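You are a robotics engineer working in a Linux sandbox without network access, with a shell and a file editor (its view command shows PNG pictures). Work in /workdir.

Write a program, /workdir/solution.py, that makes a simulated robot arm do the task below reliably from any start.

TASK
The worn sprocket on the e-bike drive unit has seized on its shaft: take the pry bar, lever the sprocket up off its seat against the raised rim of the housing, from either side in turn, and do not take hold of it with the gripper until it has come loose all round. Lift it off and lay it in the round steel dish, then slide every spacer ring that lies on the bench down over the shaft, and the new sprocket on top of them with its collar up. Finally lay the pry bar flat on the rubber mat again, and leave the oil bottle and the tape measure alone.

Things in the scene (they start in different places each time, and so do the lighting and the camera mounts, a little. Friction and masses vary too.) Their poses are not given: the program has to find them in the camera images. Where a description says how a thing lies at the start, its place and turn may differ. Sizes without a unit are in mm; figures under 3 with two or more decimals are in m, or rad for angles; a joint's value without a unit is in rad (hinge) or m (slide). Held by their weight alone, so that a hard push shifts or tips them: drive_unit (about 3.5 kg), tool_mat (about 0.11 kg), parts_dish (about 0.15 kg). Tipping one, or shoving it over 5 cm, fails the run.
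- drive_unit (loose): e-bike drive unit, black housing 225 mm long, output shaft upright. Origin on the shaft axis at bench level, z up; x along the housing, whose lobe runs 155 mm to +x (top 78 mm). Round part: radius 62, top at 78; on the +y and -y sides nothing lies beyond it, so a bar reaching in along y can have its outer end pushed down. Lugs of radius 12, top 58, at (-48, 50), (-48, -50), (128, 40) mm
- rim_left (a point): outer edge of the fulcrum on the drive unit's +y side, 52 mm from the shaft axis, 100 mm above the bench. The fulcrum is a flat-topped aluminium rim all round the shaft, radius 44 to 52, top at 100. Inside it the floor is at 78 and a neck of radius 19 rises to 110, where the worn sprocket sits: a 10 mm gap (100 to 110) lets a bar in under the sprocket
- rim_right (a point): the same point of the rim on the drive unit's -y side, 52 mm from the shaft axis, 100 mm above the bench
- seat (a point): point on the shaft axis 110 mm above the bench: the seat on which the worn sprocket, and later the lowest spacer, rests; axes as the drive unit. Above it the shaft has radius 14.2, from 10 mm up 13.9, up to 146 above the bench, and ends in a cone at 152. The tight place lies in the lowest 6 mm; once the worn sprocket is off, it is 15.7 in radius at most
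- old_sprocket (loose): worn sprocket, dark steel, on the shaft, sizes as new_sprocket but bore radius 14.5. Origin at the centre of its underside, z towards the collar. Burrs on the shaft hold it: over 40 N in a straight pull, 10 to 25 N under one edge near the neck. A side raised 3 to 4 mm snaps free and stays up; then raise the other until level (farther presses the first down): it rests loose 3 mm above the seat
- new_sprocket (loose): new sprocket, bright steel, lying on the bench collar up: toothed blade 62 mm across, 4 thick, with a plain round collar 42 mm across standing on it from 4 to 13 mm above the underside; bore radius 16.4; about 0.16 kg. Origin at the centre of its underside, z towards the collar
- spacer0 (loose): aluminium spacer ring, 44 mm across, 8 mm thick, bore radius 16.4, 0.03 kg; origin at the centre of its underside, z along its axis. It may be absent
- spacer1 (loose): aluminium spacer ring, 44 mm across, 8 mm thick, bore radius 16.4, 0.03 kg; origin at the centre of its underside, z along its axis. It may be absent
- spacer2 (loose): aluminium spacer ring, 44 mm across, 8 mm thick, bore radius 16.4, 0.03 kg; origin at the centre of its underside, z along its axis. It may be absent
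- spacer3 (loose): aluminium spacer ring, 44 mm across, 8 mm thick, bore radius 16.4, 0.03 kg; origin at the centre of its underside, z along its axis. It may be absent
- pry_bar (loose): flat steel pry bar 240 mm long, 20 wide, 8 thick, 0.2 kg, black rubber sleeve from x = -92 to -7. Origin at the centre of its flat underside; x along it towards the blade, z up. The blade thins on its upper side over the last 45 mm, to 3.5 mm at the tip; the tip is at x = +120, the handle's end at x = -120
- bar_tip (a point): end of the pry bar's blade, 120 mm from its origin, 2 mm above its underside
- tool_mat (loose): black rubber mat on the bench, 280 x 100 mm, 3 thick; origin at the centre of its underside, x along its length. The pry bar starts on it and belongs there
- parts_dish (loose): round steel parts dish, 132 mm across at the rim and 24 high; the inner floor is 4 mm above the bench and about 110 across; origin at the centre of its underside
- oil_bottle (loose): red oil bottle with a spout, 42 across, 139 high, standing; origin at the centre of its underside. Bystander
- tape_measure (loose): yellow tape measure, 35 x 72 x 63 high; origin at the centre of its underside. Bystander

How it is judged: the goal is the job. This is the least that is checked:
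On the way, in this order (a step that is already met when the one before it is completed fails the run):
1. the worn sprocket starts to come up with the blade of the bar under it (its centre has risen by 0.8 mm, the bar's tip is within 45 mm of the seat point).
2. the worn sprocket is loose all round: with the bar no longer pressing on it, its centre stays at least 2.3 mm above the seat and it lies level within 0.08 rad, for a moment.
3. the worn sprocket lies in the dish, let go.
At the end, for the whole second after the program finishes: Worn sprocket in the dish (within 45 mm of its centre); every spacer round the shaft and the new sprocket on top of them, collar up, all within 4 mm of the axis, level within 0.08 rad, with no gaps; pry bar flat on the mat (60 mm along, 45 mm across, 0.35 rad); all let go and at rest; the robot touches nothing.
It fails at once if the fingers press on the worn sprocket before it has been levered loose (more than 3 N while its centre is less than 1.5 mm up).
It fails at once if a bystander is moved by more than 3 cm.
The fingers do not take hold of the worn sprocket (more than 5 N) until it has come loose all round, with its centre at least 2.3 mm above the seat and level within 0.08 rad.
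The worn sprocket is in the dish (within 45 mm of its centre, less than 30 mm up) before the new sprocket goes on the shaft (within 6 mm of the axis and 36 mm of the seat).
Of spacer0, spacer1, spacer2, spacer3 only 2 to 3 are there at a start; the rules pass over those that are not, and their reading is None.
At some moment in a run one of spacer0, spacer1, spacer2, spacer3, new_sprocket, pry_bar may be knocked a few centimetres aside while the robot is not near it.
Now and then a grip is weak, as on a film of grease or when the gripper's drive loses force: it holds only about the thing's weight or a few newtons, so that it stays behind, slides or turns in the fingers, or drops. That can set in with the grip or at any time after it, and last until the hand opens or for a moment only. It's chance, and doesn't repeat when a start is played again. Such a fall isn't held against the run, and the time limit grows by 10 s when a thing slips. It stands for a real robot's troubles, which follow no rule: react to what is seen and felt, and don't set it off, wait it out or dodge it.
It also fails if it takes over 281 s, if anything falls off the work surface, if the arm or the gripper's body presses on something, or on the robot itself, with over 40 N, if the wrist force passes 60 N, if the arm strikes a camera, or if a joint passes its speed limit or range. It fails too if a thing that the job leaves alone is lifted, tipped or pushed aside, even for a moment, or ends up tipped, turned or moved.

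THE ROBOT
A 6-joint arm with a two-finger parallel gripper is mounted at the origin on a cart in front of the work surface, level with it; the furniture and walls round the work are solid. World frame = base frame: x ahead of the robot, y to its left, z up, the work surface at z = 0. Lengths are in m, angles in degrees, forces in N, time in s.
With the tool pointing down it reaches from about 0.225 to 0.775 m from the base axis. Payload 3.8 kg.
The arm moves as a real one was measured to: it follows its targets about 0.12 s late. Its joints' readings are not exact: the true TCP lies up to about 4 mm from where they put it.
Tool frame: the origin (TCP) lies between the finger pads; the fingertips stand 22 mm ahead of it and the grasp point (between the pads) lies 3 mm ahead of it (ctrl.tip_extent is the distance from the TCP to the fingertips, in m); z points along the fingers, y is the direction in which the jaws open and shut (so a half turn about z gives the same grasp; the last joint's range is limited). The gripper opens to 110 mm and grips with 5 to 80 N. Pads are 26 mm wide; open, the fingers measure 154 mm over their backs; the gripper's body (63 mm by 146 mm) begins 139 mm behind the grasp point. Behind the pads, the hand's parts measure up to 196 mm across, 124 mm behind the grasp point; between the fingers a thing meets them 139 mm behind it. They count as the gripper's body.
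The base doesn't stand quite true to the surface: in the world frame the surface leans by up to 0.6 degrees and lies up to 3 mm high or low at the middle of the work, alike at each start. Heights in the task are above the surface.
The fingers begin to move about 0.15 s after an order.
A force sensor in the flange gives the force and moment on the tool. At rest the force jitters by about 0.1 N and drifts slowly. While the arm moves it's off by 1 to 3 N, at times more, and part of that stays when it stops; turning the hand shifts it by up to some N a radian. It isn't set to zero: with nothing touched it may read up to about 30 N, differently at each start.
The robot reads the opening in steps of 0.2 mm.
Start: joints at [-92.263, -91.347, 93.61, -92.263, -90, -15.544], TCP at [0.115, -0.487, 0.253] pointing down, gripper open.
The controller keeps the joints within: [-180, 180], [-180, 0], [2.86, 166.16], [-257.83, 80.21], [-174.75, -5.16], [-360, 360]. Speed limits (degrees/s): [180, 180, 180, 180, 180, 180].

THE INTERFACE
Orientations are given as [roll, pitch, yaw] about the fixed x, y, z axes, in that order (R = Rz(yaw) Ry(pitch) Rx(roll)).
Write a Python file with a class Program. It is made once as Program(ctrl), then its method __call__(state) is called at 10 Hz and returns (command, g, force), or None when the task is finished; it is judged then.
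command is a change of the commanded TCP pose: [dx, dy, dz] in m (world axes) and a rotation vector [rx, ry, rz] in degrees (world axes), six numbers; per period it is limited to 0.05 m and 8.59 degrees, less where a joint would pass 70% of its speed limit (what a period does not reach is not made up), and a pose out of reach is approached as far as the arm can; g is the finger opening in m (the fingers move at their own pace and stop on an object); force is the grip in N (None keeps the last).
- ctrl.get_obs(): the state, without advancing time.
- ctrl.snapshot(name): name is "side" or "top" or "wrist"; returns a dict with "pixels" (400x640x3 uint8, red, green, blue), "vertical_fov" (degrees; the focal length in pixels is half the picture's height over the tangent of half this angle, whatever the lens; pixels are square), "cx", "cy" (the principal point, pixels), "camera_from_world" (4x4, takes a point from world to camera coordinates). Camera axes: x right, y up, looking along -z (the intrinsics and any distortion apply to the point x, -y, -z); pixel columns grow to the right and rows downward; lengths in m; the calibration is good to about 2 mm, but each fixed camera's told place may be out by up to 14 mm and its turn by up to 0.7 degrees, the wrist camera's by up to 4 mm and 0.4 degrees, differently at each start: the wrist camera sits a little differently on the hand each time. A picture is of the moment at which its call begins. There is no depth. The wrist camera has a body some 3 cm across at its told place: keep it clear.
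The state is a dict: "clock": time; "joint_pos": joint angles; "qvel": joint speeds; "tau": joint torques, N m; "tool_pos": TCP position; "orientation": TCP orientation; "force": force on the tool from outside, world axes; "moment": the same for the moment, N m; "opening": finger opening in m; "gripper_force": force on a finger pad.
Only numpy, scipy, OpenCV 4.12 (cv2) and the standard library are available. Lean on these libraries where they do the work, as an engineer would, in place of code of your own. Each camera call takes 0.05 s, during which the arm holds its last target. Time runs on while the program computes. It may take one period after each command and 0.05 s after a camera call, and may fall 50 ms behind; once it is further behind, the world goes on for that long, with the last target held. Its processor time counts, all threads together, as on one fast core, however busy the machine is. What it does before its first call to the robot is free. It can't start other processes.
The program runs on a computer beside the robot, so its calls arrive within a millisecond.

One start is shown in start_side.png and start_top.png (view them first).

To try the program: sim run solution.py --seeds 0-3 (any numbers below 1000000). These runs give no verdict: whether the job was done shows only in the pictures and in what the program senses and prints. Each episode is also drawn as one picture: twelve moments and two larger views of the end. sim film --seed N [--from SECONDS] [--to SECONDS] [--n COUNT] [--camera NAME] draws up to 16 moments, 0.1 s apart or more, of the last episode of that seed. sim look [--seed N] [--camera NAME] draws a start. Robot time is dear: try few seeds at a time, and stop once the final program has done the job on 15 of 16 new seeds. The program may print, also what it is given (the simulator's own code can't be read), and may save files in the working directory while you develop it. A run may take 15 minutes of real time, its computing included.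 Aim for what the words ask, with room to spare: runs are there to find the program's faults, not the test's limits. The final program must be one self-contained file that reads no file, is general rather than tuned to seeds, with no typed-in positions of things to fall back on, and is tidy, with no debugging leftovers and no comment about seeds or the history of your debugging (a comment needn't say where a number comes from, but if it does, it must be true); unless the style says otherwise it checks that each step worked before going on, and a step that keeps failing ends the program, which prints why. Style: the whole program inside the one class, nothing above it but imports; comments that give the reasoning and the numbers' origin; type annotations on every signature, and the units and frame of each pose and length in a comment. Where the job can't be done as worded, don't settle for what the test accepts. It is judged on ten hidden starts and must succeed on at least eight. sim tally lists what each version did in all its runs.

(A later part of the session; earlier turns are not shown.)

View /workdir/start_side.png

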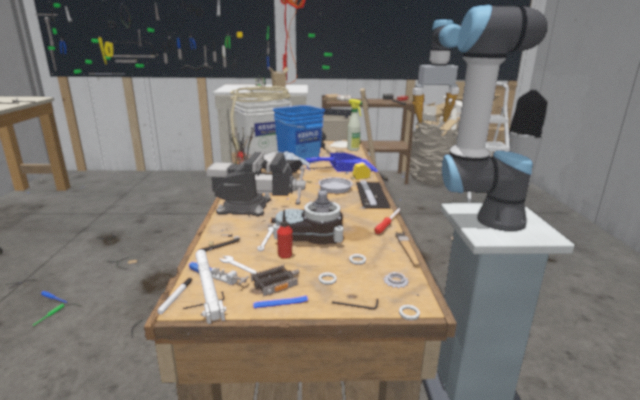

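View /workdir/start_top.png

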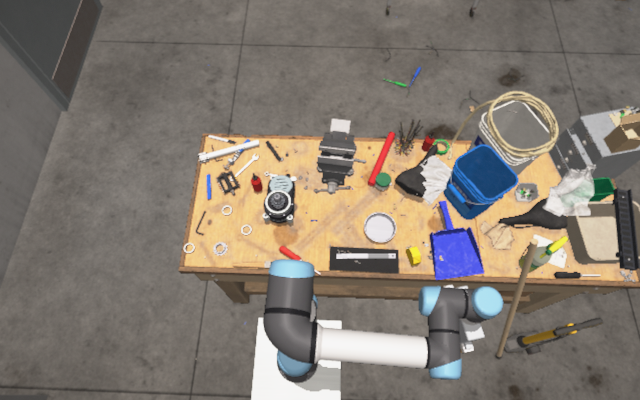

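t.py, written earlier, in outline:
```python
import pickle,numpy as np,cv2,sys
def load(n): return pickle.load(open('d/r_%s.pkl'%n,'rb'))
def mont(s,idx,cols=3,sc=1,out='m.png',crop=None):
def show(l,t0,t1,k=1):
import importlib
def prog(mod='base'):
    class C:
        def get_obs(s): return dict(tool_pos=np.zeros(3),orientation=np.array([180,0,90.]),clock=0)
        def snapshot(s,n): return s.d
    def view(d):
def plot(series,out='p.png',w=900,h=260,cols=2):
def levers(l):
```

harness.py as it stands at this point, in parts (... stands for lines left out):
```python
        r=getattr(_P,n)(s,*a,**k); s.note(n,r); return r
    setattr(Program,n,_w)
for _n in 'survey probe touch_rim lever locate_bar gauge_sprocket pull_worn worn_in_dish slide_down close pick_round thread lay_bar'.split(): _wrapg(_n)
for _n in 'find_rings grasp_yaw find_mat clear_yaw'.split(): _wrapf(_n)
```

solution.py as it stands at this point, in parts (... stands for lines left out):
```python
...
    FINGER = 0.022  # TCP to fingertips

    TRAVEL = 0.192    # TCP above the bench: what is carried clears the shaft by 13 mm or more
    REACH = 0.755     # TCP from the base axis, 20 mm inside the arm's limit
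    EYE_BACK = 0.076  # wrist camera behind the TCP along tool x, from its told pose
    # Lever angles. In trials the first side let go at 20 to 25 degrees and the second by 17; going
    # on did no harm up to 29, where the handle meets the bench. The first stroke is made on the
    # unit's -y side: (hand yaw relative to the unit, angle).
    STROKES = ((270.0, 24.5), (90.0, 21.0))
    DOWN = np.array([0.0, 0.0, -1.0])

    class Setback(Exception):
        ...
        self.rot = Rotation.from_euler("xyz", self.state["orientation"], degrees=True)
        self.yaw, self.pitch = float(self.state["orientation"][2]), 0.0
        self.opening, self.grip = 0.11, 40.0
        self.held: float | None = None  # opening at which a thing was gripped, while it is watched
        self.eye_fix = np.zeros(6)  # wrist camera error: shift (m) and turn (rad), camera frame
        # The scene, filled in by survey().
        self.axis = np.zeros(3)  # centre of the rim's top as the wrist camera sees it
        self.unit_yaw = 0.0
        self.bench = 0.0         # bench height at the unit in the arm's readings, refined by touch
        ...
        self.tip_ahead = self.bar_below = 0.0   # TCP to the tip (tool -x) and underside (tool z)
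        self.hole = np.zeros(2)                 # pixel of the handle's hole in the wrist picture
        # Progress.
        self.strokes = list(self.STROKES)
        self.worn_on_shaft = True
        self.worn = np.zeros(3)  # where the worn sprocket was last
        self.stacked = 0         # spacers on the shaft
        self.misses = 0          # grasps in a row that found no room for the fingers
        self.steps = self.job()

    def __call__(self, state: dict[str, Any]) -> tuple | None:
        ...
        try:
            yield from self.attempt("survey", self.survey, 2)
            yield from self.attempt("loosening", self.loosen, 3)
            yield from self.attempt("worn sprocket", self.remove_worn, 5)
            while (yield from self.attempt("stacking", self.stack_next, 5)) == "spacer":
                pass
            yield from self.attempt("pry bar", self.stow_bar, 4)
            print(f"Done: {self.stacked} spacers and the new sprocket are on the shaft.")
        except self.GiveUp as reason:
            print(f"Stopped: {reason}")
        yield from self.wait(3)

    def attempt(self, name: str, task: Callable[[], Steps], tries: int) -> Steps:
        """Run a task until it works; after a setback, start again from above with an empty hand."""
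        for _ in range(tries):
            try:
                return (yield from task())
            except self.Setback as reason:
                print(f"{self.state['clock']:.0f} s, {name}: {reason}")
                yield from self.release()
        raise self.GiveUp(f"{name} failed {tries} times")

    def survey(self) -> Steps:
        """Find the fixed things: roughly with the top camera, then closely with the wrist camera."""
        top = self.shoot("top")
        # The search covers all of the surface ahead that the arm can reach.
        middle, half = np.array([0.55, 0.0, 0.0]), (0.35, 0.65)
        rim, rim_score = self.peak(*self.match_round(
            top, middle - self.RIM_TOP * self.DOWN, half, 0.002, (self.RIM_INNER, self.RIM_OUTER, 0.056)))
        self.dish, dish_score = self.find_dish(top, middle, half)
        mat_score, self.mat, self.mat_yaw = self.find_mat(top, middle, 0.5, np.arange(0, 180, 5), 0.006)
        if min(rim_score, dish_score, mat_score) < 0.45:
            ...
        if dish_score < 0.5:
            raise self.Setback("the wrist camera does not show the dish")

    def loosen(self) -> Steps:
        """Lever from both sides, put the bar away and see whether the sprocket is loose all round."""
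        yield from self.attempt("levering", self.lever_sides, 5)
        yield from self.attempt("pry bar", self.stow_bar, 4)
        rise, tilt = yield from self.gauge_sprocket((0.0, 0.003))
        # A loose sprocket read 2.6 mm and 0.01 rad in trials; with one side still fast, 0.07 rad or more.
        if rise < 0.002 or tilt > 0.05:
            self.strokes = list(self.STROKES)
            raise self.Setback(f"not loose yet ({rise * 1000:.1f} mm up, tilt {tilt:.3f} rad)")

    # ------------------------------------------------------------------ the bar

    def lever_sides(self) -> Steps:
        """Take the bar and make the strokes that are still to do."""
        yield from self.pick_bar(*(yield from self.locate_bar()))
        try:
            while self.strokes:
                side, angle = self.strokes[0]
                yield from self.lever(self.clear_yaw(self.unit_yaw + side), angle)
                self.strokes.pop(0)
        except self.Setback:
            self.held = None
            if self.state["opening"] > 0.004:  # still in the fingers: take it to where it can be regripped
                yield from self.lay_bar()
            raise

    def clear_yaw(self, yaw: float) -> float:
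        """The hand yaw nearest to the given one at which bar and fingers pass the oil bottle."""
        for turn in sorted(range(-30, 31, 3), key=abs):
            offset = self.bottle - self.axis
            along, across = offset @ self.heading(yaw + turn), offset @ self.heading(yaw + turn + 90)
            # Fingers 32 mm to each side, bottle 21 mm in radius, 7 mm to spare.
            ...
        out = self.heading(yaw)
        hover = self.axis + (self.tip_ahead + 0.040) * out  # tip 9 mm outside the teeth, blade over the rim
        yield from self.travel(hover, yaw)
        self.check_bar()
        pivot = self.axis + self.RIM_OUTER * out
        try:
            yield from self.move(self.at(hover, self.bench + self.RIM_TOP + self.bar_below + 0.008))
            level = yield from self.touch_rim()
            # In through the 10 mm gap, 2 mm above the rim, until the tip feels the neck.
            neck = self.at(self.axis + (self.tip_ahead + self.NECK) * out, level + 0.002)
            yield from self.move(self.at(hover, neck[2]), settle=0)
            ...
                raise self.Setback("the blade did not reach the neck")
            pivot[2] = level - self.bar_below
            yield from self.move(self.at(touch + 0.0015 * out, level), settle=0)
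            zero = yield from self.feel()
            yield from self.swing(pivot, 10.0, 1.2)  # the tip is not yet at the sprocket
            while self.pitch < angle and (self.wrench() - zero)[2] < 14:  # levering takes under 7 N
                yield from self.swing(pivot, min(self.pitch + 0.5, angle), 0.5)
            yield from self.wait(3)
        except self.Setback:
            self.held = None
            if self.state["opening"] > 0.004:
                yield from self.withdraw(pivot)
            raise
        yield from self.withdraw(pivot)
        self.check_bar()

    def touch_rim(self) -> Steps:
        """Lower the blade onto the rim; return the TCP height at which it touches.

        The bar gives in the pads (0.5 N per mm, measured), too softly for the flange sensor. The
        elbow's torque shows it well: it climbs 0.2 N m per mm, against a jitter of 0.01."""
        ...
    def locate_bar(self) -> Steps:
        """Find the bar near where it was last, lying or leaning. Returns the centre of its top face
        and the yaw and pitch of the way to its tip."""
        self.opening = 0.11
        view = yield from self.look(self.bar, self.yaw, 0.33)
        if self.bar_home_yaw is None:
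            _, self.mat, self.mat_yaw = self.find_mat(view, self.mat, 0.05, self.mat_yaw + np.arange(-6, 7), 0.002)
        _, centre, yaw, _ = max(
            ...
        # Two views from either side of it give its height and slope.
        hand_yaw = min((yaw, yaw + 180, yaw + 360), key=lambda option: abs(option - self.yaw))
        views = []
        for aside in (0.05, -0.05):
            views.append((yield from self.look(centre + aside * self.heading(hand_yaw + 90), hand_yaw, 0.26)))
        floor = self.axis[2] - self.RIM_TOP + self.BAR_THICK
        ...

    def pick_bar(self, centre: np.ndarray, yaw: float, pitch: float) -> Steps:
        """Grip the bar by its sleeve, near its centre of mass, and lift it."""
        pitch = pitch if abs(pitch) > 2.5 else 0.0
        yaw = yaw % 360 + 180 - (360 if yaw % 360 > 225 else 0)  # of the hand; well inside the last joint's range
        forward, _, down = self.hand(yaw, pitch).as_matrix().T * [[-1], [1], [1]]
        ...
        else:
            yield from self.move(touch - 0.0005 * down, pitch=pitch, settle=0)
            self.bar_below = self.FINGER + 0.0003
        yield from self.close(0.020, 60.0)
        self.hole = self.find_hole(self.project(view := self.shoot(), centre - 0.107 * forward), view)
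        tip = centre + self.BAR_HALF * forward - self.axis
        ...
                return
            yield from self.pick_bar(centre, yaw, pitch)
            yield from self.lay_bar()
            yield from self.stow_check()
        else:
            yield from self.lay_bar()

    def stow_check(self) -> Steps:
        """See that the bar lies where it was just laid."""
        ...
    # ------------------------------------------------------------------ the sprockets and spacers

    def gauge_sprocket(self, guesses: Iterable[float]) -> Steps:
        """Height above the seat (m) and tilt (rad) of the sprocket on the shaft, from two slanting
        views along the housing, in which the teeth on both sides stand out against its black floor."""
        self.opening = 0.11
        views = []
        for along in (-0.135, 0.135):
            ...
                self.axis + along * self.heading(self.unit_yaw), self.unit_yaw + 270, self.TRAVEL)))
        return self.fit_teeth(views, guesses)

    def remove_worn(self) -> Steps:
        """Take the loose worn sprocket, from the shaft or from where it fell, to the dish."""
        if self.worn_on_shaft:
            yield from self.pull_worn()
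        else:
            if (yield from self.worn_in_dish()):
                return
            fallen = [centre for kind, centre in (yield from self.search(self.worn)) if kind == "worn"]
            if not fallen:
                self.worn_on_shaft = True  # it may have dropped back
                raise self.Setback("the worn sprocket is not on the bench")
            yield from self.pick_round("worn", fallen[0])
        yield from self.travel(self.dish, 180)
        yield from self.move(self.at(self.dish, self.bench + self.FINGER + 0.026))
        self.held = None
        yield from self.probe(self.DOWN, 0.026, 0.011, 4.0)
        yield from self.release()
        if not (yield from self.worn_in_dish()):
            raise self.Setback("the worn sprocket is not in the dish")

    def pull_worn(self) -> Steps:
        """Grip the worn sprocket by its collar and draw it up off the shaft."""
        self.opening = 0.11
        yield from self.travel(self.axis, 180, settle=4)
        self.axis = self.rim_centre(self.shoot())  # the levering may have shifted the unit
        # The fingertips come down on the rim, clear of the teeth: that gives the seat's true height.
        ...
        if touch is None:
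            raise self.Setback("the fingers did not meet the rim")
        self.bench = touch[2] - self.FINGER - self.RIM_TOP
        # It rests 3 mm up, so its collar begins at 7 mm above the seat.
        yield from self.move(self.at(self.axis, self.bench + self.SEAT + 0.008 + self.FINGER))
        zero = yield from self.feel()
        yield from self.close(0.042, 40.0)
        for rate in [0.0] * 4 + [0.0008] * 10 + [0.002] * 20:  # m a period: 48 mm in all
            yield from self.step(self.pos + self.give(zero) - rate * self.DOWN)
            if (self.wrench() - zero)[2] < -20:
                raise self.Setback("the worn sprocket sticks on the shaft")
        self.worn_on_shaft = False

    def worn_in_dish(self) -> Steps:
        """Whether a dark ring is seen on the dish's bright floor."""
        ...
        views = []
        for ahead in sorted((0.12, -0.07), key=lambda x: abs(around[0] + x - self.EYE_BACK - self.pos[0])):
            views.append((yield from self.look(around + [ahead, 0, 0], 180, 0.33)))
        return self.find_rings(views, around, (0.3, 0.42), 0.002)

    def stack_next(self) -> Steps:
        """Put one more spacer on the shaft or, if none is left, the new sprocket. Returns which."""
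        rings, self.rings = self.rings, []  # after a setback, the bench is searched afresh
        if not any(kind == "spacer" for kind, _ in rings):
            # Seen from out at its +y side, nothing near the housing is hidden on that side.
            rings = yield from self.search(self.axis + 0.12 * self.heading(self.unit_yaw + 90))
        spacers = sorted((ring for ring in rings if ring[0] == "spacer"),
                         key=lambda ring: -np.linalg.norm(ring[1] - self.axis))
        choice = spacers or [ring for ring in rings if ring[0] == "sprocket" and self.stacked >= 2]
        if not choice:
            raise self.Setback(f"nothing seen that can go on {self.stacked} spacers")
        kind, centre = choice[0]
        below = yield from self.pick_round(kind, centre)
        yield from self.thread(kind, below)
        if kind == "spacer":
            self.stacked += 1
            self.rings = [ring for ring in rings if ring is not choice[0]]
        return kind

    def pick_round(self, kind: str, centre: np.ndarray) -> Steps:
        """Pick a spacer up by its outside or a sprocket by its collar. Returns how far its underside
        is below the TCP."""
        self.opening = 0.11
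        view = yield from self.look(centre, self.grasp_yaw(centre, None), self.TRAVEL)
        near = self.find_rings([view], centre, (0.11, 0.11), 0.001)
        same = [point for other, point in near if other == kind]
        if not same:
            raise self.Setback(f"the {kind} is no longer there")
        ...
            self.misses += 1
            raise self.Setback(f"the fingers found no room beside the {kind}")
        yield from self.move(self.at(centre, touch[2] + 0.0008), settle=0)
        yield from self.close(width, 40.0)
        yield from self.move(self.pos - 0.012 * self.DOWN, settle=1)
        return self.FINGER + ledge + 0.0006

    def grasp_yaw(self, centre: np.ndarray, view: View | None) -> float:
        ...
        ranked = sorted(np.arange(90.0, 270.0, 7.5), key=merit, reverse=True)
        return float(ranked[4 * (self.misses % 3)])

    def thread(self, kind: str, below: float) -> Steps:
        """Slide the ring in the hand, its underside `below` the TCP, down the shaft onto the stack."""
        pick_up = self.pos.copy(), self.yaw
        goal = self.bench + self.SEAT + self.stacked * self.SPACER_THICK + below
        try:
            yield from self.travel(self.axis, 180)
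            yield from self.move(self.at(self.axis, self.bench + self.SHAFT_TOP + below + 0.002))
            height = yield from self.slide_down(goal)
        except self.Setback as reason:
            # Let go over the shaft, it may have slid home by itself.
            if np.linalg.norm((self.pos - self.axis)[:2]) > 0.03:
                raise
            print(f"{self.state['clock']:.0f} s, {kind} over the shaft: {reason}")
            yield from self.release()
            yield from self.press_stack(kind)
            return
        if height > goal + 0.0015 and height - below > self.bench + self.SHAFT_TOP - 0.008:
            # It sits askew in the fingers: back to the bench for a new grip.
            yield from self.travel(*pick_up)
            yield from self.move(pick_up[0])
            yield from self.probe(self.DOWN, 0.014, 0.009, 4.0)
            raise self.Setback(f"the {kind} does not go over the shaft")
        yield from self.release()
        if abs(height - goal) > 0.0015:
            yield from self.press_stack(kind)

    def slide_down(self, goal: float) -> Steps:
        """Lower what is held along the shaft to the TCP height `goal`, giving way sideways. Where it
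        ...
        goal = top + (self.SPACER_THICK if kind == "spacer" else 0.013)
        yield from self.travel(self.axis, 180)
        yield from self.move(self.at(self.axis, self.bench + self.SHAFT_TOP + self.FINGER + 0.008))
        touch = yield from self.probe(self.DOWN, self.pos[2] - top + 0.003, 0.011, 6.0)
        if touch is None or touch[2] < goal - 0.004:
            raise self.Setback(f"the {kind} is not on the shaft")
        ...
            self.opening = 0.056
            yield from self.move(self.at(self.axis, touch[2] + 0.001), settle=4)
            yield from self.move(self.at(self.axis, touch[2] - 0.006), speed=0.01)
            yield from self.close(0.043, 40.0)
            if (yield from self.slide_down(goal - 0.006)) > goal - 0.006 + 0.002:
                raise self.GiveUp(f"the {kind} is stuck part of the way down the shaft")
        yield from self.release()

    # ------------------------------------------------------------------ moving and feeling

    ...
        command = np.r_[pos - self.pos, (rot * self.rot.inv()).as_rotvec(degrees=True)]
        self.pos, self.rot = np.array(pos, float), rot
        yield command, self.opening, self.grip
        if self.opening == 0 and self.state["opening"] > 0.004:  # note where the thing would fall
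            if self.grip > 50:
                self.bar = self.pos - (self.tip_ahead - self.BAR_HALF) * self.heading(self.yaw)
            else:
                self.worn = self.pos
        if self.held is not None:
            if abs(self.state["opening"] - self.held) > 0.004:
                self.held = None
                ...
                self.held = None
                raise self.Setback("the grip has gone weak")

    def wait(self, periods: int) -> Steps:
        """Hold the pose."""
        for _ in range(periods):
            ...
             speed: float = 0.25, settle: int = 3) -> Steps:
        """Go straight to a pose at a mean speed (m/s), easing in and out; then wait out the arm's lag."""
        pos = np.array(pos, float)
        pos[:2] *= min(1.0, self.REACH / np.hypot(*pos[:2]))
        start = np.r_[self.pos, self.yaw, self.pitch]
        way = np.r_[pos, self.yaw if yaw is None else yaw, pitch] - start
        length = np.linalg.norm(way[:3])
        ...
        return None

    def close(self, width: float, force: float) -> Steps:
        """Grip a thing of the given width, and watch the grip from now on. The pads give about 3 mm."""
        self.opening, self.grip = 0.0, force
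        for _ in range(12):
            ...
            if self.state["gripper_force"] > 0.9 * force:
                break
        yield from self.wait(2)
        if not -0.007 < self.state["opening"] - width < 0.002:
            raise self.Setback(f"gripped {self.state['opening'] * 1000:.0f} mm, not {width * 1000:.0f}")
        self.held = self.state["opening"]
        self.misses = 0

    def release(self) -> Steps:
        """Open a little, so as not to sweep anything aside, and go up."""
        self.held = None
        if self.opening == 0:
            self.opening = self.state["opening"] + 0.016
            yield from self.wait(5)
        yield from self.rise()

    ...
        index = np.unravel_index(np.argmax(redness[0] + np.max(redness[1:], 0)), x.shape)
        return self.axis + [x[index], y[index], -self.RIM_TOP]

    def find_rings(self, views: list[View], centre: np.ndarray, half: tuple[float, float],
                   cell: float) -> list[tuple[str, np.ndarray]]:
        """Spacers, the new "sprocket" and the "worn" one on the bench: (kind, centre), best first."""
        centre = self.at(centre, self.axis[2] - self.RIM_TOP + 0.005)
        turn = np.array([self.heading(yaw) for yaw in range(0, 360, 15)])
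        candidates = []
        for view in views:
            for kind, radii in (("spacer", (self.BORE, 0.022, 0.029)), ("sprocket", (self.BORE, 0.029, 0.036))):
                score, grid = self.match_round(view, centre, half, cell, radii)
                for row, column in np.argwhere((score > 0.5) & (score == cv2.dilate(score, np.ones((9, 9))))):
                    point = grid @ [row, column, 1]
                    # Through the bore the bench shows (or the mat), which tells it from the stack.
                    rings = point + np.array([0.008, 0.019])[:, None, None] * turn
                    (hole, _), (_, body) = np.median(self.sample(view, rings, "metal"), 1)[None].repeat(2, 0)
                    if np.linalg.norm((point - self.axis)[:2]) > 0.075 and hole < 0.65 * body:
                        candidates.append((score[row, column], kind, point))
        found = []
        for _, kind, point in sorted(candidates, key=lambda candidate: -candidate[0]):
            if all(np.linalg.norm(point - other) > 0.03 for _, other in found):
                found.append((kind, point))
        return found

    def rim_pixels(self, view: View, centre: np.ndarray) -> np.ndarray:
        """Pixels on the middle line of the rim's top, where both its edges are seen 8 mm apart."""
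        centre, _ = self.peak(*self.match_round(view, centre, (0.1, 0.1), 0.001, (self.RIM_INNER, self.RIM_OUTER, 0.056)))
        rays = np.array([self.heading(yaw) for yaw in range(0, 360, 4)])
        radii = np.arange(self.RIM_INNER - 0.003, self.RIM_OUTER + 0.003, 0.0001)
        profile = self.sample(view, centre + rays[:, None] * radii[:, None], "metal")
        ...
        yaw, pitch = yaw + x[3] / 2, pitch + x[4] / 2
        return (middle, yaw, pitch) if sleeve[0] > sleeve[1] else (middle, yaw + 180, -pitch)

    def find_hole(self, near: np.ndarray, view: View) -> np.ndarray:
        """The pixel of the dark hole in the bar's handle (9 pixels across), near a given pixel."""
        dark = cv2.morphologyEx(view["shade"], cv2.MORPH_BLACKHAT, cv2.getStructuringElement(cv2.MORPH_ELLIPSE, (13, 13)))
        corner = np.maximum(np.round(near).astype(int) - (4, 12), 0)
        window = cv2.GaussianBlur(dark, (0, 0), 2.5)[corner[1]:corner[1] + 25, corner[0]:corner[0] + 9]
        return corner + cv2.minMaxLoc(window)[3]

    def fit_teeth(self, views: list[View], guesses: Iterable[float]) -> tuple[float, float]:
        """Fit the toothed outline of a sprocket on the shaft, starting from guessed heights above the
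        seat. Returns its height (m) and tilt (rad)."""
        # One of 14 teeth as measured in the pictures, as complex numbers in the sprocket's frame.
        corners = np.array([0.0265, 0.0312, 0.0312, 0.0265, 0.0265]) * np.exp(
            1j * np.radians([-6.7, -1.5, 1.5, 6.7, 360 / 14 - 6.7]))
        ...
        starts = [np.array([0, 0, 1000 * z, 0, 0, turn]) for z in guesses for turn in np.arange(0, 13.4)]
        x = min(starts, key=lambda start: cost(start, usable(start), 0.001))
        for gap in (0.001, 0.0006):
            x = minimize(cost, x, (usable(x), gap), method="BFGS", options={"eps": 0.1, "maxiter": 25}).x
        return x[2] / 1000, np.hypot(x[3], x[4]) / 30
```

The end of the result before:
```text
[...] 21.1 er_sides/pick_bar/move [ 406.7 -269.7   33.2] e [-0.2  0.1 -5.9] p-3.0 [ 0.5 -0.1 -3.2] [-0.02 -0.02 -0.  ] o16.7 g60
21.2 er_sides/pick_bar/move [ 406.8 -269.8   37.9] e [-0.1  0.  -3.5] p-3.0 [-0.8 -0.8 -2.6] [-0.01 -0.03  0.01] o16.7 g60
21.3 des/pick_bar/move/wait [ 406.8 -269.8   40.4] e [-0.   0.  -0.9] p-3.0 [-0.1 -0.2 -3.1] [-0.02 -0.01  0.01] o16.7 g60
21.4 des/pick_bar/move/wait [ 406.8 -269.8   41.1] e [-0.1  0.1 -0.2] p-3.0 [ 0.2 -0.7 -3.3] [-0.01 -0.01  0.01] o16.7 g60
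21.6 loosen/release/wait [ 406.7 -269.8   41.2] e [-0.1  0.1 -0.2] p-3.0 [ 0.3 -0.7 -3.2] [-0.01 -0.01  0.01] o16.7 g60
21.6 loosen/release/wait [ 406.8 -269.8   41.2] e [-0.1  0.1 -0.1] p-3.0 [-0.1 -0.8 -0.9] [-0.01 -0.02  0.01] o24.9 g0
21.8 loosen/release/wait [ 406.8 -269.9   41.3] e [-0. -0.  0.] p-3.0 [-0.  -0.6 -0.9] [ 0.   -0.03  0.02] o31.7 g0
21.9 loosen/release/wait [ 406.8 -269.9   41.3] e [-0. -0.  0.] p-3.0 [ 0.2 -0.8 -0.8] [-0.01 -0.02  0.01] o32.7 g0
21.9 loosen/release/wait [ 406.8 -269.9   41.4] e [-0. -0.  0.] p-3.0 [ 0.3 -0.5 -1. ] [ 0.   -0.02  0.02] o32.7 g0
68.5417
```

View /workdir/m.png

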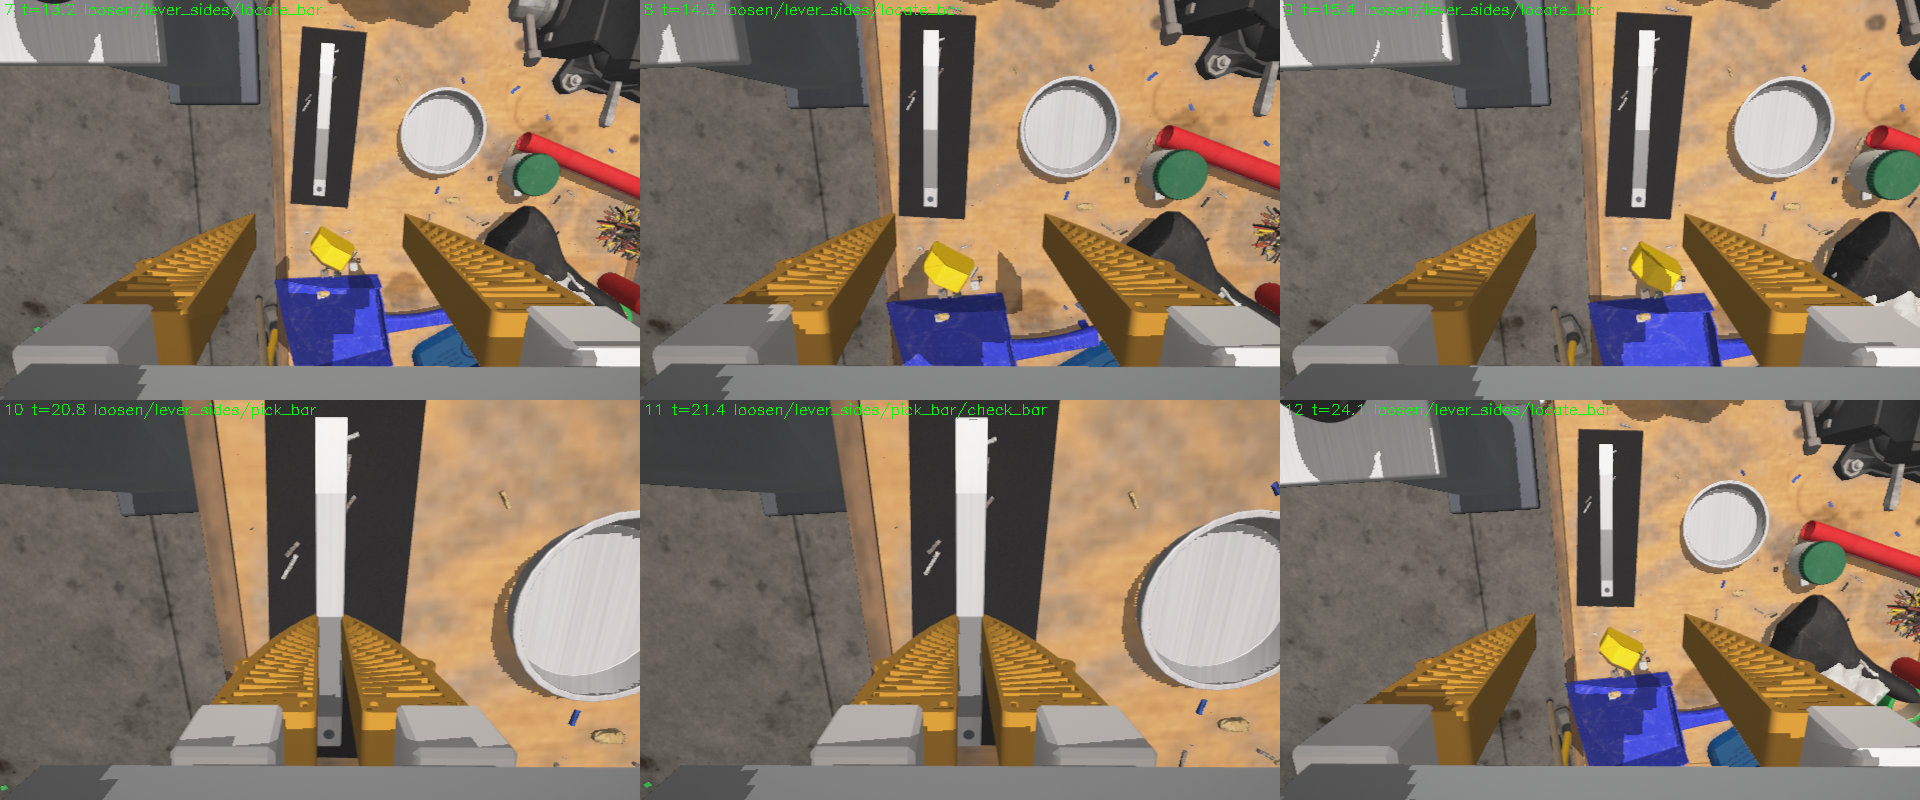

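```bash
cd /workdir; python3 -c "
from t import *
l,s=load('00406'); show(l,68.2,69.2)
p,view=prog('solution')
for i in (10,11):
  v=view(s[i]); c=np.array([.4081,-.2487,.0103]); f=-p.hand(266.57,-3).as_matrix()[:,0]; n=p.project(v,c-.107*f); print(n,p.find_hole(n,v),p.find_hole(np.array([329,334]),v))
  dark = cv2.morphologyEx(v['shade'], cv2.MORPH_BLACKHAT, cv2.getStructuringElement(cv2.MORPH_ELLIPSE, (13, 13)))
  print(cv2.GaussianBlur(dark,(0,0),2.5)[312:356:2,322:338:2].round(2))
"
```

```text
68.2 stow_bar/lay_bar/probe [ 410.7 -271.5   28.9] e [-0.1  0.1  0.9] p0.0 [0. 0. 0.] [0. 0. 0.] o16.7 g60
68.3 stow_bar/lay_bar/probe [ 410.7 -271.5   28. ] e [-0.1  0.1  0.9] p0.0 [-0.1 -0.1 -0.1] [ 0.01 -0.   -0.01] o16.7 g60
68.4 stow_bar/lay_bar/probe [ 410.7 -271.5   27.1] e [-0.1  0.1  0.9] p0.0 [-0.1  0.6 -0.6] [-0.01 -0.   -0.01] o16.7 g60
68.5 stow_bar/lay_bar/probe [ 410.7 -271.5   26.2] e [-0.1  0.1  0.9] p0.0 [-0.1  0.2  1.6] [0.09 0.11 0.02] o16.7 g60
68.6 stow_bar/lay_bar/probe [ 410.7 -271.5   25.9] e [-0.1  0.   1.5] p0.0 [-8.8  9.2 27.4] [ 3.04  3.03 -0.  ] o16.7 g61
68.7 stow_bar/lay_bar/probe [ 410.7 -271.5   25.8] e [-0.1  0.  -0. ] p0.0 [-10.    9.8  28.4] [ 3.29  3.33 -0.01] o16.7 g61
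68.8 r/lay_bar/release/wait [ 410.7 -271.5   26. ] e [-0.1  0.1  0.2] p0.0 [-4.9  4.5 11.4] [ 1.48  1.55 -0.01] o16.7 g61
68.9 r/lay_bar/release/wait [ 410.8 -271.6   26.1] e [ 0.  -0.1  0.2] p0.0 [0.3 0.  3.7] [ 0.04 -0.02 -0.  ] o24.9 g1
69.0 r/lay_bar/release/wait [ 410.9 -271.7   26. ] e [ 0.1 -0.1  0.2] p0.0 [0.1 0.1 3.6] [0.06 0.   0.01] o31.7 g1
69.1 r/lay_bar/release/wait [ 410.9 -271.7   26. ] e [ 0.1 -0.1  0.2] p0.0 [ 0.3 -0.2  4. ] [ 0.06 -0.03 -0.01] o32.5 g1
[328.916 334.613] [329 347] [328 334]
[[0.02 0.01 0.01 0.01 0.01 0.01 0.01 0.01]
 [0.03 0.01 0.01 0.01 0.01 0.01 0.01 0.01]
 [0.03 0.01 0.01 0.01 0.   0.   0.01 0.01]
 [0.02 0.01 0.   0.   0.   0.   0.   0.01]
 [0.02 0.01 0.   0.   0.   0.   0.01 0.01]
 [0.02 0.01 0.01 0.01 0.   0.   0.01 0.01]
 [0.02 0.01 0.01 0.01 0.01 0.01 0.01 0.01]
 [0.03 0.03 0.04 0.05 0.05 0.03 0.02 0.02]
 [0.05 0.08 0.13 0.16 0.14 0.1  0.05 0.03]
 [0.1  0.18 0.28 0.32 0.3  0.22 0.12 0.05]
 [0.15 0.28 0.41 0.47 0.44 0.33 0.19 0.08]
 [0.16 0.32 0.46 0.52 0.49 0.38 0.22 0.09]
 [0.13 0.27 0.4  0.45 0.43 0.32 0.18 0.08]
 [0.08 0.16 0.25 0.3  0.28 0.2  0.11 0.05]
 [0.04 0.08 0.12 0.14 0.13 0.1  0.06 0.03]
 [0.06 0.07 0.08 0.09 0.09 0.08 0.06 0.04]
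 [0.19 0.19 0.2  0.2  0.2  0.2  0.17 0.12]
 [0.44 0.44 0.44 0.45 0.45 0.43 0.37 0.26]
 [0.69 0.7  0.7  0.7  0.69 0.65 0.54 0.38]
 [0.82 0.83 0.84 0.84 0.82 0.76 0.62 0.43]
 [0.84 0.85 0.86 0.86 0.84 0.78 0.64 0.45]
 [0.75 0.77 0.78 0.78 0.77 0.72 0.62 0.47]]
[328.592 322.24 ] [328 334] [328 334]
[[0.02 0.01 0.01 0.01 0.01 0.01 0.01 0.01]
 [0.03 0.01 0.01 0.01 0.01 0.01 0.01 0.01]
 [0.03 0.01 0.01 0.01 0.01 0.01 0.01 0.01]
 [0.03 0.01 0.01 0.   0.   0.   0.   0.01]
 [0.02 0.01 0.01 0.   0.   0.   0.   0.01]
 [0.02 0.01 0.01 0.01 0.   0.   0.   0.01]
 [0.02 0.01 0.01 0.01 0.01 0.01 0.01 0.01]
 [0.03 0.03 0.04 0.04 0.04 0.02 0.01 0.01]
 [0.05 0.07 0.11 0.13 0.12 0.08 0.04 0.02]
 [0.09 0.17 0.25 0.29 0.27 0.19 0.1  0.05]
 [0.14 0.27 0.4  0.45 0.41 0.31 0.17 0.07]
 [0.17 0.33 0.47 0.52 0.48 0.37 0.21 0.09]
 [0.15 0.3  0.43 0.48 0.44 0.33 0.19 0.08]
 [0.1  0.2  0.29 0.34 0.31 0.22 0.12 0.06]
 [0.04 0.09 0.14 0.17 0.15 0.11 0.06 0.04]
 [0.02 0.03 0.05 0.05 0.05 0.04 0.03 0.03]
 [0.01 0.01 0.02 0.02 0.02 0.02 0.02 0.03]
 [0.02 0.02 0.02 0.02 0.02 0.02 0.02 0.03]
 [0.04 0.04 0.04 0.04 0.03 0.03 0.03 0.03]
 [0.05 0.05 0.05 0.05 0.05 0.04 0.04 0.03]
 [0.05 0.06 0.06 0.05 0.04 0.04 0.03 0.03]
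 [0.05 0.05 0.05 0.04 0.03 0.02 0.02 0.01]]
```

```bash
cd /workdir; cat > ed.py <<'E'
s=open('solution.py').read()
def rep(a,b):
    global s
    assert s.count(a)==1,(s.count(a),a)
    s=s.replace(a,b)
def fn(name,new):
    "replace one method"
    global s
    a=s.index('    def %s('%name)
    import re
    m=re.compile(r'\n\n    (def |@|# ---)').search(s,a)
    s=s[:a]+new.strip('\n')+(s[m.start():] if m else '\n') if new.strip() else s[:a]+s[m.start()+2:]
def save(): open('solution.py','w').write(s)
E
python3 - <<'E'
from ed import *
rep('''    REACH = 0.755     # TCP from the base axis, 20 mm inside the arm's limit
''','')
rep('''        self.held: float | None = None  # opening at which a thing was gripped, while it is watched
''','''        self.held: float | None = None  # opening at which a thing was gripped, while it is watched
        self.refuge: tuple[np.ndarray, float] | None = None  # TCP and yaw at which to set it down
        self.let_go = self.pos          # TCP when there was last something between the fingers
''')
rep('''        self.worn_on_shaft = True
        self.worn = np.zeros(3)  # where the worn sprocket was last
        self.stacked = 0         # spacers on the shaft
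        self.misses = 0          # grasps in a row that found no room for the fingers
''','''        self.worn_rise: float | None = None  # the worn sprocket above the seat, while that is known
        self.stacked = 0  # spacers on the shaft
        self.spacers = 2  # spacers known to be there; the task promises two
        self.misses = 0   # grasps in a row that found no room for the fingers
''')
rep('''                pass
            yield from self.attempt("pry bar", self.stow_bar, 4)
''','''                pass
            yield from self.attempt("finished stack", self.check_stack, 2)
            yield from self.attempt("pry bar", self.tidy_bar, 4)
''')
fn('attempt','''
    def attempt(self, name: str, task: Callable[[], Steps], tries: int) -> Steps:
        """Run a task until it works. After a setback, what is still in the fingers is set down in a
        safe place, and the task starts again from above with an empty hand."""
        for _ in range(tries):
            try:
                return (yield from task())
            except self.Setback as reason:
                print(f"{self.state['clock']:.0f} s, {name}: {reason}")
            self.held = None
            if self.refuge is not None and self.loaded():
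                try:
                    yield from self.set_down()
                except self.Setback as reason:
                    print(f"{self.state['clock']:.0f} s, setting down: {reason}")
            yield from self.release()
        raise self.GiveUp(f"{name} failed {tries} times")
''')
fn('loosen','''
    def loosen(self) -> Steps:
        """Lever from both sides, put the bar away and see whether the sprocket is loose all round."""
        self.strokes = list(self.STROKES)
        yield from self.attempt("levering", self.lever_sides, 5)
        rise, tilt, _ = yield from self.gauge_sprocket((0.0, 0.003))
        # A loose sprocket read 2.6 to 3 mm and about 0.01 rad in trials; with a side fast, 0.07 rad or more.
        if rise < 0.002 or tilt > 0.05:
            raise self.Setback(f"not loose yet ({rise * 1000:.1f} mm up, tilt {tilt:.3f} rad)")
        self.worn_rise = rise
''')
rep("        self.strokes = list(self.STROKES)\n        self.worn_rise","        self.strokes: list[tuple[float, float]] = []  # still to do\n        self.worn_rise")
fn('lever_sides','''
    def lever_sides(self) -> Steps:
        """Take the bar, make the strokes that are still to do, and lay it on the mat."""
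        if not self.strokes:  # it slipped on the way back
            yield from self.tidy_bar()
            return
        try:
            yield from self.pick_bar(*(yield from self.locate_bar()))
            while self.strokes:
                side, angle = self.strokes[0]
                yield from self.lever(self.clear_yaw(self.unit_yaw + side), angle)
                self.strokes.pop(0)
            yield from self.set_down()
        except self.GiveUp:
            if self.loaded():
                yield from self.set_down()
            raise
''')
rep('''            if self.state["opening"] > 0.004:
                yield from self.withdraw(pivot)''','''            if self.loaded():
                yield from self.withdraw(pivot)''')
rep("pitch = pitch if abs(pitch) > 2.5 else 0.0","pitch = pitch if abs(pitch) > 4.5 else 0.0  # chips beside a flat bar made it read up to 3 degrees")
rep("for aside in (0.05, -0.05):","for aside in (0.06, -0.06):")
rep('''        view = yield from self.look(self.bar, self.yaw, 0.33)
''','''        view = yield from self.look(self.bar, self.yaw, 0.32)
''')
rep('''            self.check_bar()

    def check_bar''','''            self.check_bar()
        # Its place is along the middle of the mat, pointing as it did at the start.
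        spot = self.mat - back * self.heading(self.bar_home_yaw)
        self.refuge = self.at(spot, self.bench + self.MAT_THICK + self.FINGER), self.bar_home_yaw + 180

    def check_bar''')
rep("yield from self.close(0.020, 60.0)","yield from self.close(0.020, self.BAR_GRIP)")
rep("    DOWN = np.array","""    # Grips (N): firm for levering, light for the rings, into whose thin walls the pads would sink.
    BAR_GRIP, RING_GRIP = 60.0, 25.0
    DOWN = np.array""")
fn('lay_bar','')
fn('stow_check','')
fn('stow_bar','''
    def tidy_bar(self) -> Steps:
        """See that the bar lies on the mat, and lay it there if it fell or was knocked aside."""
        for _ in range(3):
            centre, yaw, pitch = yield from self.locate_bar()
            along, across = ((centre - self.mat) @ self.heading(self.mat_yaw + turn) for turn in (0, 90))
            askew = (yaw - self.bar_home_yaw + 180) % 360 - 180
            # About half of what the task allows along, across and in turn.
            if abs(along) < 0.025 and abs(across) < 0.022 and abs(askew) < 10 and abs(pitch) < 4.5:
                return
            yield from self.pick_bar(centre, yaw, pitch)
            yield from self.set_down()
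        raise self.GiveUp("the bar does not stay on the mat")
''')
rep('''"""Height above the seat (m) and tilt (rad) of the sprocket on the shaft, from two slanting
        views along the housing, in which the teeth on both sides stand out against its black floor."""''','''"""Measure the sprocket on the shaft (see fit_teeth) from two slanting views along the
        housing, in which the teeth on both sides stand out against its black floor."""''')
fn('remove_worn','''
    def remove_worn(self) -> Steps:
        """Take the loose worn sprocket, from the shaft or from where it fell, to the dish."""
        if self.worn_rise is None:  # after a setback: first look where it was let go
            if np.linalg.norm((self.let_go - self.axis)[:2]) < 0.05:
                rise, _, contrast = yield from self.gauge_sprocket(np.arange(0.0, 0.04, 0.003))
                if contrast > 0.25:
                    self.worn_rise = rise
                    if rise < 0.002:
                        yield from self.attempt("loosening", self.loosen, 2)
            elif (yield from self.worn_in_dish()):
                return
        if self.worn_rise is not None:
            yield from self.pull_worn()
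        else:
            fallen = [centre for kind, centre in (yield from self.search(self.let_go[1])) if kind == "worn"]
            if not fallen:
                raise self.Setback("the worn sprocket is not to be seen")
            yield from self.pick_round("worn", fallen[0])
        self.refuge = self.at(self.dish, self.bench + 0.004 + self.BLADE_THICK + 0.001 + self.FINGER), 180.0
        yield from self.set_down()
        if not (yield from self.worn_in_dish()):
            raise self.Setback("the worn sprocket is not in the dish")
''')
rep('''        self.opening = 0.11
        yield from self.travel(self.axis, 180, settle=4)''','''        rise, self.worn_rise = self.worn_rise, None
        self.let_go, self.opening = self.axis, 0.11
        yield from self.travel(self.axis, 180, settle=4)''')
rep('''        # It rests 3 mm up, so its collar begins at 7 mm above the seat.
        yield from self.move(self.at(self.axis, self.bench + self.SEAT + 0.008 + self.FINGER))
        zero = yield from self.feel()
        yield from self.close(0.042, 40.0)
        for rate in [0.0] * 4 + [0.0008] * 10 + [0.002] * 20:  # m a period: 48 mm in all
            yield from self.step(self.pos + self.give(zero) - rate * self.DOWN)
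            if (self.wrench() - zero)[2] < -20:
                raise self.Setback("the worn sprocket sticks on the shaft")
        self.worn_on_shaft = False
''','''        below = self.BLADE_THICK + 0.0015 + self.FINGER  # fingertips just above its blade
        yield from self.move(self.at(self.axis, self.bench + self.SEAT + rise + below))
        zero = yield from self.feel()
        yield from self.close(0.042, self.RING_GRIP)
        # The bore has only 0.3 mm of play: give way sideways, and start slowly (m a period).
        rate = 0.0
        while self.pos[2] < self.bench + self.SHAFT_TOP + below + 0.008:
            yield from self.step(self.pos + self.give(zero) - rate * self.DOWN)
            rate = min(rate + 0.00015, 0.002)
            if (self.wrench() - zero)[2] < -20:
                raise self.Setback("the worn sprocket sticks on the shaft")
''')
fn('search','''
    def search(self, y: float) -> Steps:
        """List the spacers and sprockets on the bench to 0.45 m either side of the line at `y`. Three
        high views cover the depth within reach and look behind the housing from both sides."""
        self.opening = 0.11
        views = []
        for eye in ((0.68, y - 0.15), (0.64, y + 0.05), (0.46, y)):
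            views.append((yield from self.look(np.r_[eye, 0.0], 180, 0.32)))
        return self.find_rings(views, np.array([0.55, y, 0.0]), (0.29, 0.45), 0.002)
''')
fn('stack_next','''
    def stack_next(self) -> Steps:
        """Put one more spacer on the shaft or, if none is left, the new sprocket. Returns which."""
        rings, self.rings = self.rings, []  # after a setback, the bench is searched afresh
        if not rings or (self.stacked < 3 and all(kind != "spacer" for kind, _ in rings)):
            rings = yield from self.search(self.axis[1] + 0.15)  # the parts lie on the unit's left
        spacers = [ring for ring in rings if ring[0] == "spacer"]
        self.spacers = min(max(self.spacers, self.stacked + len(spacers)), 3)
        wanted = "spacer" if self.stacked < self.spacers else "sprocket"
        choice = next((ring for ring in rings if (ring[0] == "spacer") == (wanted == "spacer")), None)
        if choice is None:
            raise self.Setback(f"the {wanted} to go on next is not to be seen")
        below = yield from self.pick_round(wanted, choice[1])
        yield from self.thread(wanted, below)
        self.stacked += wanted == "spacer"
        self.rings = [ring for ring in rings if ring is not choice]
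        return wanted

    def check_stack(self) -> Steps:
        """The new sprocket's teeth must be level, and as high as the spacers are thick."""
        height = self.stacked * self.SPACER_THICK
        rise, tilt, _ = yield from self.gauge_sprocket((height, height + 0.003))
        if abs(rise - height) > 0.0018 or tilt > 0.06:
            yield from self.press_stack("sprocket")
''')
rep("same = [point for other, point in near if other == kind]",'same = [point for other, point in near if (other == "spacer") == (kind == "spacer")]')
rep("yield from self.close(width, 40.0)\n        yield from self.move(self.pos - 0.012 * self.DOWN, settle=1)\n","""yield from self.close(width, self.RING_GRIP)
        yield from self.move(self.pos - 0.012 * self.DOWN, settle=2)
        self.refuge = touch, self.yaw
""")
fn('thread','''
    def thread(self, kind: str, below: float) -> Steps:
        """Slide the ring in the hand, its underside `below` the TCP, down the shaft onto the stack."""
        goal = self.bench + self.SEAT + self.stacked * self.SPACER_THICK + below
        entry = self.bench + self.SHAFT_TOP + below
        try:
            yield from self.travel(self.axis, 180)
            yield from self.move(self.at(self.axis, entry + 0.002))
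            zero = yield from self.feel()
            if (yield from self.slide_down(entry - 0.008, zero, 0.0008)) > entry - 0.007:
                raise self.Setback(f"the {kind} does not go over the shaft")
            self.refuge = None  # from here on it can only fall into place
            yield from self.slide_down(goal + 0.006, zero, 0.0013)
            seated = abs((yield from self.slide_down(goal - 0.003, zero, 0.0006, goal + 0.0012)) - goal) < 0.0015
        except self.Setback as reason:
            if np.linalg.norm((self.let_go - self.axis)[:2]) > 0.02 or (self.refuge is not None and self.loaded()):
                raise
            print(f"{self.state['clock']:.0f} s, {kind} over the shaft: {reason}")
            seated = False
        yield from self.release()
        if not seated:
            yield from self.press_stack(kind)
''')
fn('slide_down','''
    def slide_down(self, end: float, zero: np.ndarray, rate: float, home: float = 0.0) -> Steps:
        """Lower what is held along the shaft to the TCP height `end` at `rate` m a period, giving way
        sideways. A touch below `home` ends it; a catch above that (the shaft's end, the burrs) is
        felt round in a spiral. Returns the height reached."""
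        middle, tries = None, 0
        while self.pos[2] > end:
            height = self.state["tool_pos"][2]
            if (self.wrench() - zero)[2] < 3.5:
                yield from self.step(self.pos + self.give(zero) + rate * self.DOWN)
                continue
            yield from self.step(self.at(self.pos, height + 0.0002))
            if height < home or tries == 10:
                return height
            middle = self.pos if middle is None else middle
            tries, rate = tries + 1, 0.0006
            aside = 0.0007 * np.sqrt(tries) * self.heading(137.5 * tries)  # evenly spread, out to 2.2 mm
            yield from self.move(self.at(middle + aside, height + 0.001), settle=1)
        return self.pos[2]
''')
rep('''            yield from self.close(0.043, 40.0)
            if (yield from self.slide_down(goal - 0.006)) > goal - 0.006 + 0.002:
                raise self.GiveUp(f"the {kind} is stuck part of the way down the shaft")
        yield from self.release()
''','''            zero = yield from self.feel()
            yield from self.close(0.043, self.RING_GRIP)
            height = yield from self.slide_down(goal - 0.009, zero, 0.0007, goal - 0.0045)
            yield from self.release()
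            if height > goal - 0.0045:
                raise self.GiveUp(f"the {kind} is stuck part of the way down the shaft")
        yield from self.release()
''')
rep("self.pos[2] - top + 0.003, 0.011, 6.0)","self.pos[2] - top + 0.003, 0.009, 5.0)")
rep('''        if self.opening == 0 and self.state["opening"] > 0.004:  # note where the thing would fall
            if self.grip > 50:
                self.bar = self.pos - (self.tip_ahead - self.BAR_HALF) * self.heading(self.yaw)
            else:
                self.worn = self.pos
''','''        if self.loaded():  # note where the thing would fall
            self.let_go = np.array(self.state["tool_pos"])
            if self.grip == self.BAR_GRIP:
                self.bar = self.let_go - (self.tip_ahead - self.BAR_HALF) * self.heading(self.yaw)
''')
rep('''    def wait(self, periods''','''    def loaded(self) -> bool:
        """Whether the fingers are shut on something."""
        return self.opening == 0 and self.state["opening"] > 0.004

    def wait(self, periods''')
rep("        pos[:2] *= min(1.0, self.REACH / np.hypot(*pos[:2]))\n","""        # High views are pulled in, to keep the elbow well short of straight.
        pos[:2] *= min(1.0, min(0.80, 0.92 - 0.62 * pos[2]) / np.hypot(*pos[:2]))
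""")
rep("The pads give about 3 mm.","The pads sink in by 3 to 7 mm.")
rep("if not -0.007 < self","if not -0.009 < self")
rep('''    def release(self) -> Steps:
        """Open a little, so as not to sweep anything aside, and go up."""
        self.held = None
        if self.opening == 0:
            self.opening = self.state["opening"] + 0.016
''','''    def set_down(self) -> Steps:
        """Carry what is held to its refuge, lower it until it touches and let go."""
        spot, yaw = self.refuge
        if np.linalg.norm((spot - self.pos)[:2]) > 0.003:
            yield from self.travel(spot, yaw)
        yield from self.move(spot - 0.011 * self.DOWN, yaw, speed=0.18)
        self.held = None
        if (yield from self.probe(self.DOWN, 0.02, 0.007, 3.5)) is None:
            raise self.Setback("nothing was felt underneath")
        yield from self.release()

    def release(self) -> Steps:
        """Open a little, so as not to sweep anything aside, and go up."""
        self.held = self.refuge = None
        if self.opening == 0:
            self.opening = self.state["opening"] + 0.018 if self.loaded() else 0.002
''')
fn('find_rings','''
    def find_rings(self, views: list[View], centre: np.ndarray, half: tuple[float, float],
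                   cell: float) -> list[tuple[str, np.ndarray]]:
        """Each "spacer", new "sprocket" and "worn" one on the bench as (kind, centre), clearest first."""
        centre = self.at(centre, self.axis[2] - self.RIM_TOP + 0.005)
        # Circles in the bore, on the metal and on the ground outside.
        circles = np.multiply.outer([0.008, 0.019, 0.038], [self.heading(yaw) for yaw in range(0, 360, 15)])
        candidates = []
        for view in views:
            for kind, radii in (("spacer", (self.BORE, 0.022, 0.029)), ("sprocket", (self.BORE, 0.029, 0.036))):
                score, grid = self.match_round(view, centre, half, cell, radii)
                for row, column in np.argwhere((score > 0.5) & (score == cv2.dilate(score, np.ones((9, 9))))):
                    point = grid @ [row, column, 1]
                    metal, shade, wood = (np.median(self.sample(view, point + circles, layer), 1)
                                          for layer in ("metal", "shade", "wood"))
                    if (min(np.linalg.norm((point - other)[:2]) for other in (self.axis, self.dish)) < 0.07
                            or metal[0] > 0.65 * metal[1]):  # the ground must show through the bore
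                        continue
                    dark = kind == "sprocket" and (shade[1] < shade[2] - 0.1 or wood[2] < 15)
                    candidates.append((score[row, column], "worn" if dark else kind, point))
        found = []
        for _, kind, point in sorted(candidates, key=lambda candidate: -candidate[0]):
            if all(np.linalg.norm(point - other) > 0.03 for _, other in found):
                found.append((kind, point))
        return found
''')
fn('find_hole','''
    def find_hole(self, near: np.ndarray, view: View) -> np.ndarray:
        """The pixel of the hole in the bar's handle near a given pixel: a spot 9 pixels across that is
        darker than all round it, which neither a shadow's edge nor a dark band is."""
        shade = cv2.GaussianBlur(view["shade"], (0, 0), 1.5)
        around = np.zeros((15, 15), np.uint8)
        cv2.circle(around, (7, 7), 7, 1)
        spot = cv2.erode(shade, around) - shade
        corner = np.maximum(np.round(near).astype(int) - (6, 14), 0)
        return corner + cv2.minMaxLoc(spot[corner[1]:corner[1] + 29, corner[0]:corner[0] + 13])[3]
''')
rep('''guesses: Iterable[float]) -> tuple[float, float]:
        """Fit the toothed outline of a sprocket on the shaft, starting from guessed heights above the
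        seat. Returns its height (m) and tilt (rad)."""''','''guesses: Iterable[float]) -> tuple[float, float, float]:
        """Fit the toothed outline of a sprocket on the shaft, starting from guessed heights above the
        seat. Returns its height (m), its tilt (rad) and the outline's mean contrast."""''')
rep('''            x = minimize(cost, x, (usable(x), gap), method="BFGS", options={"eps": 0.1, "maxiter": 25}).x
        return x[2] / 1000, np.hypot(x[3], x[4]) / 30''','''            fit = minimize(cost, x, (usable(x), gap), method="BFGS", options={"eps": 0.1, "maxiter": 25})
            x = fit.x
        return x[2] / 1000, np.hypot(x[3], x[4]) / 30, -fit.fun''')
save()
E
sed -i 's/ lay_bar/ set_down press_stack/; s/find_rings grasp_yaw/find_rings find_hole grasp_yaw/; s/a if n in(.slide_down.,/a[:1] if n in("slide_down",/' harness.py
cat solution.py harness.py > dev.py; time sim run dev.py --seeds 1-4
```

```text
seed 1: ran (176.47 s, 0.87 s of it while the program computed)
  peaks (forces smoothed over 0.04 s; joint_speed as a share of its limit): {'wrist_N': 23.52, 'joint_speed': 0.63}
  printed:
    log d/r_01423.pkl
    127 s, stacking: the grip has gone weak
    Done: 3 spacers and the new sprocket are on the shaft.
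seed 2: ran (159.58 s, 1.63 s of it while the program computed)
  peaks (forces smoothed over 0.04 s; joint_speed as a share of its limit): {'wrist_N': 21.51, 'joint_speed': 0.57}
  printed:
    log d/r_00406.pkl
    Done: 2 spacers and the new sprocket are on the shaft.
seed 3: ran (183.91 s, 1.66 s of it while the program computed)
  peaks (forces smoothed over 0.04 s; joint_speed as a share of its limit): {'wrist_N': 15.41, 'joint_speed': 0.59}
  printed:
    log d/r_04823.pkl
    123 s, stacking: the grip has gone weak
    Done: 3 spacers and the new sprocket are on the shaft.
seed 4: ran (144.25 s, 1.05 s of it while the program computed)
  peaks (forces smoothed over 0.04 s; joint_speed as a share of its limit): {'wrist_N': 19.2, 'joint_speed': 0.6}
  printed:
    log d/r_12168.pkl
    Done: 2 spacers and the new sprocket are on the shaft.
seed 1 drawn, picture: /workdir/pics/film_13_1.png
seed 2 drawn, picture: /workdir/pics/film_13_2.png
seed 3 drawn, picture: /workdir/pics/film_13_3.png
seed 4 drawn, picture: /workdir/pics/film_13_4.png
4 run

real	8m15.245s
user	0m0.035s
sys	0m0.004s
```

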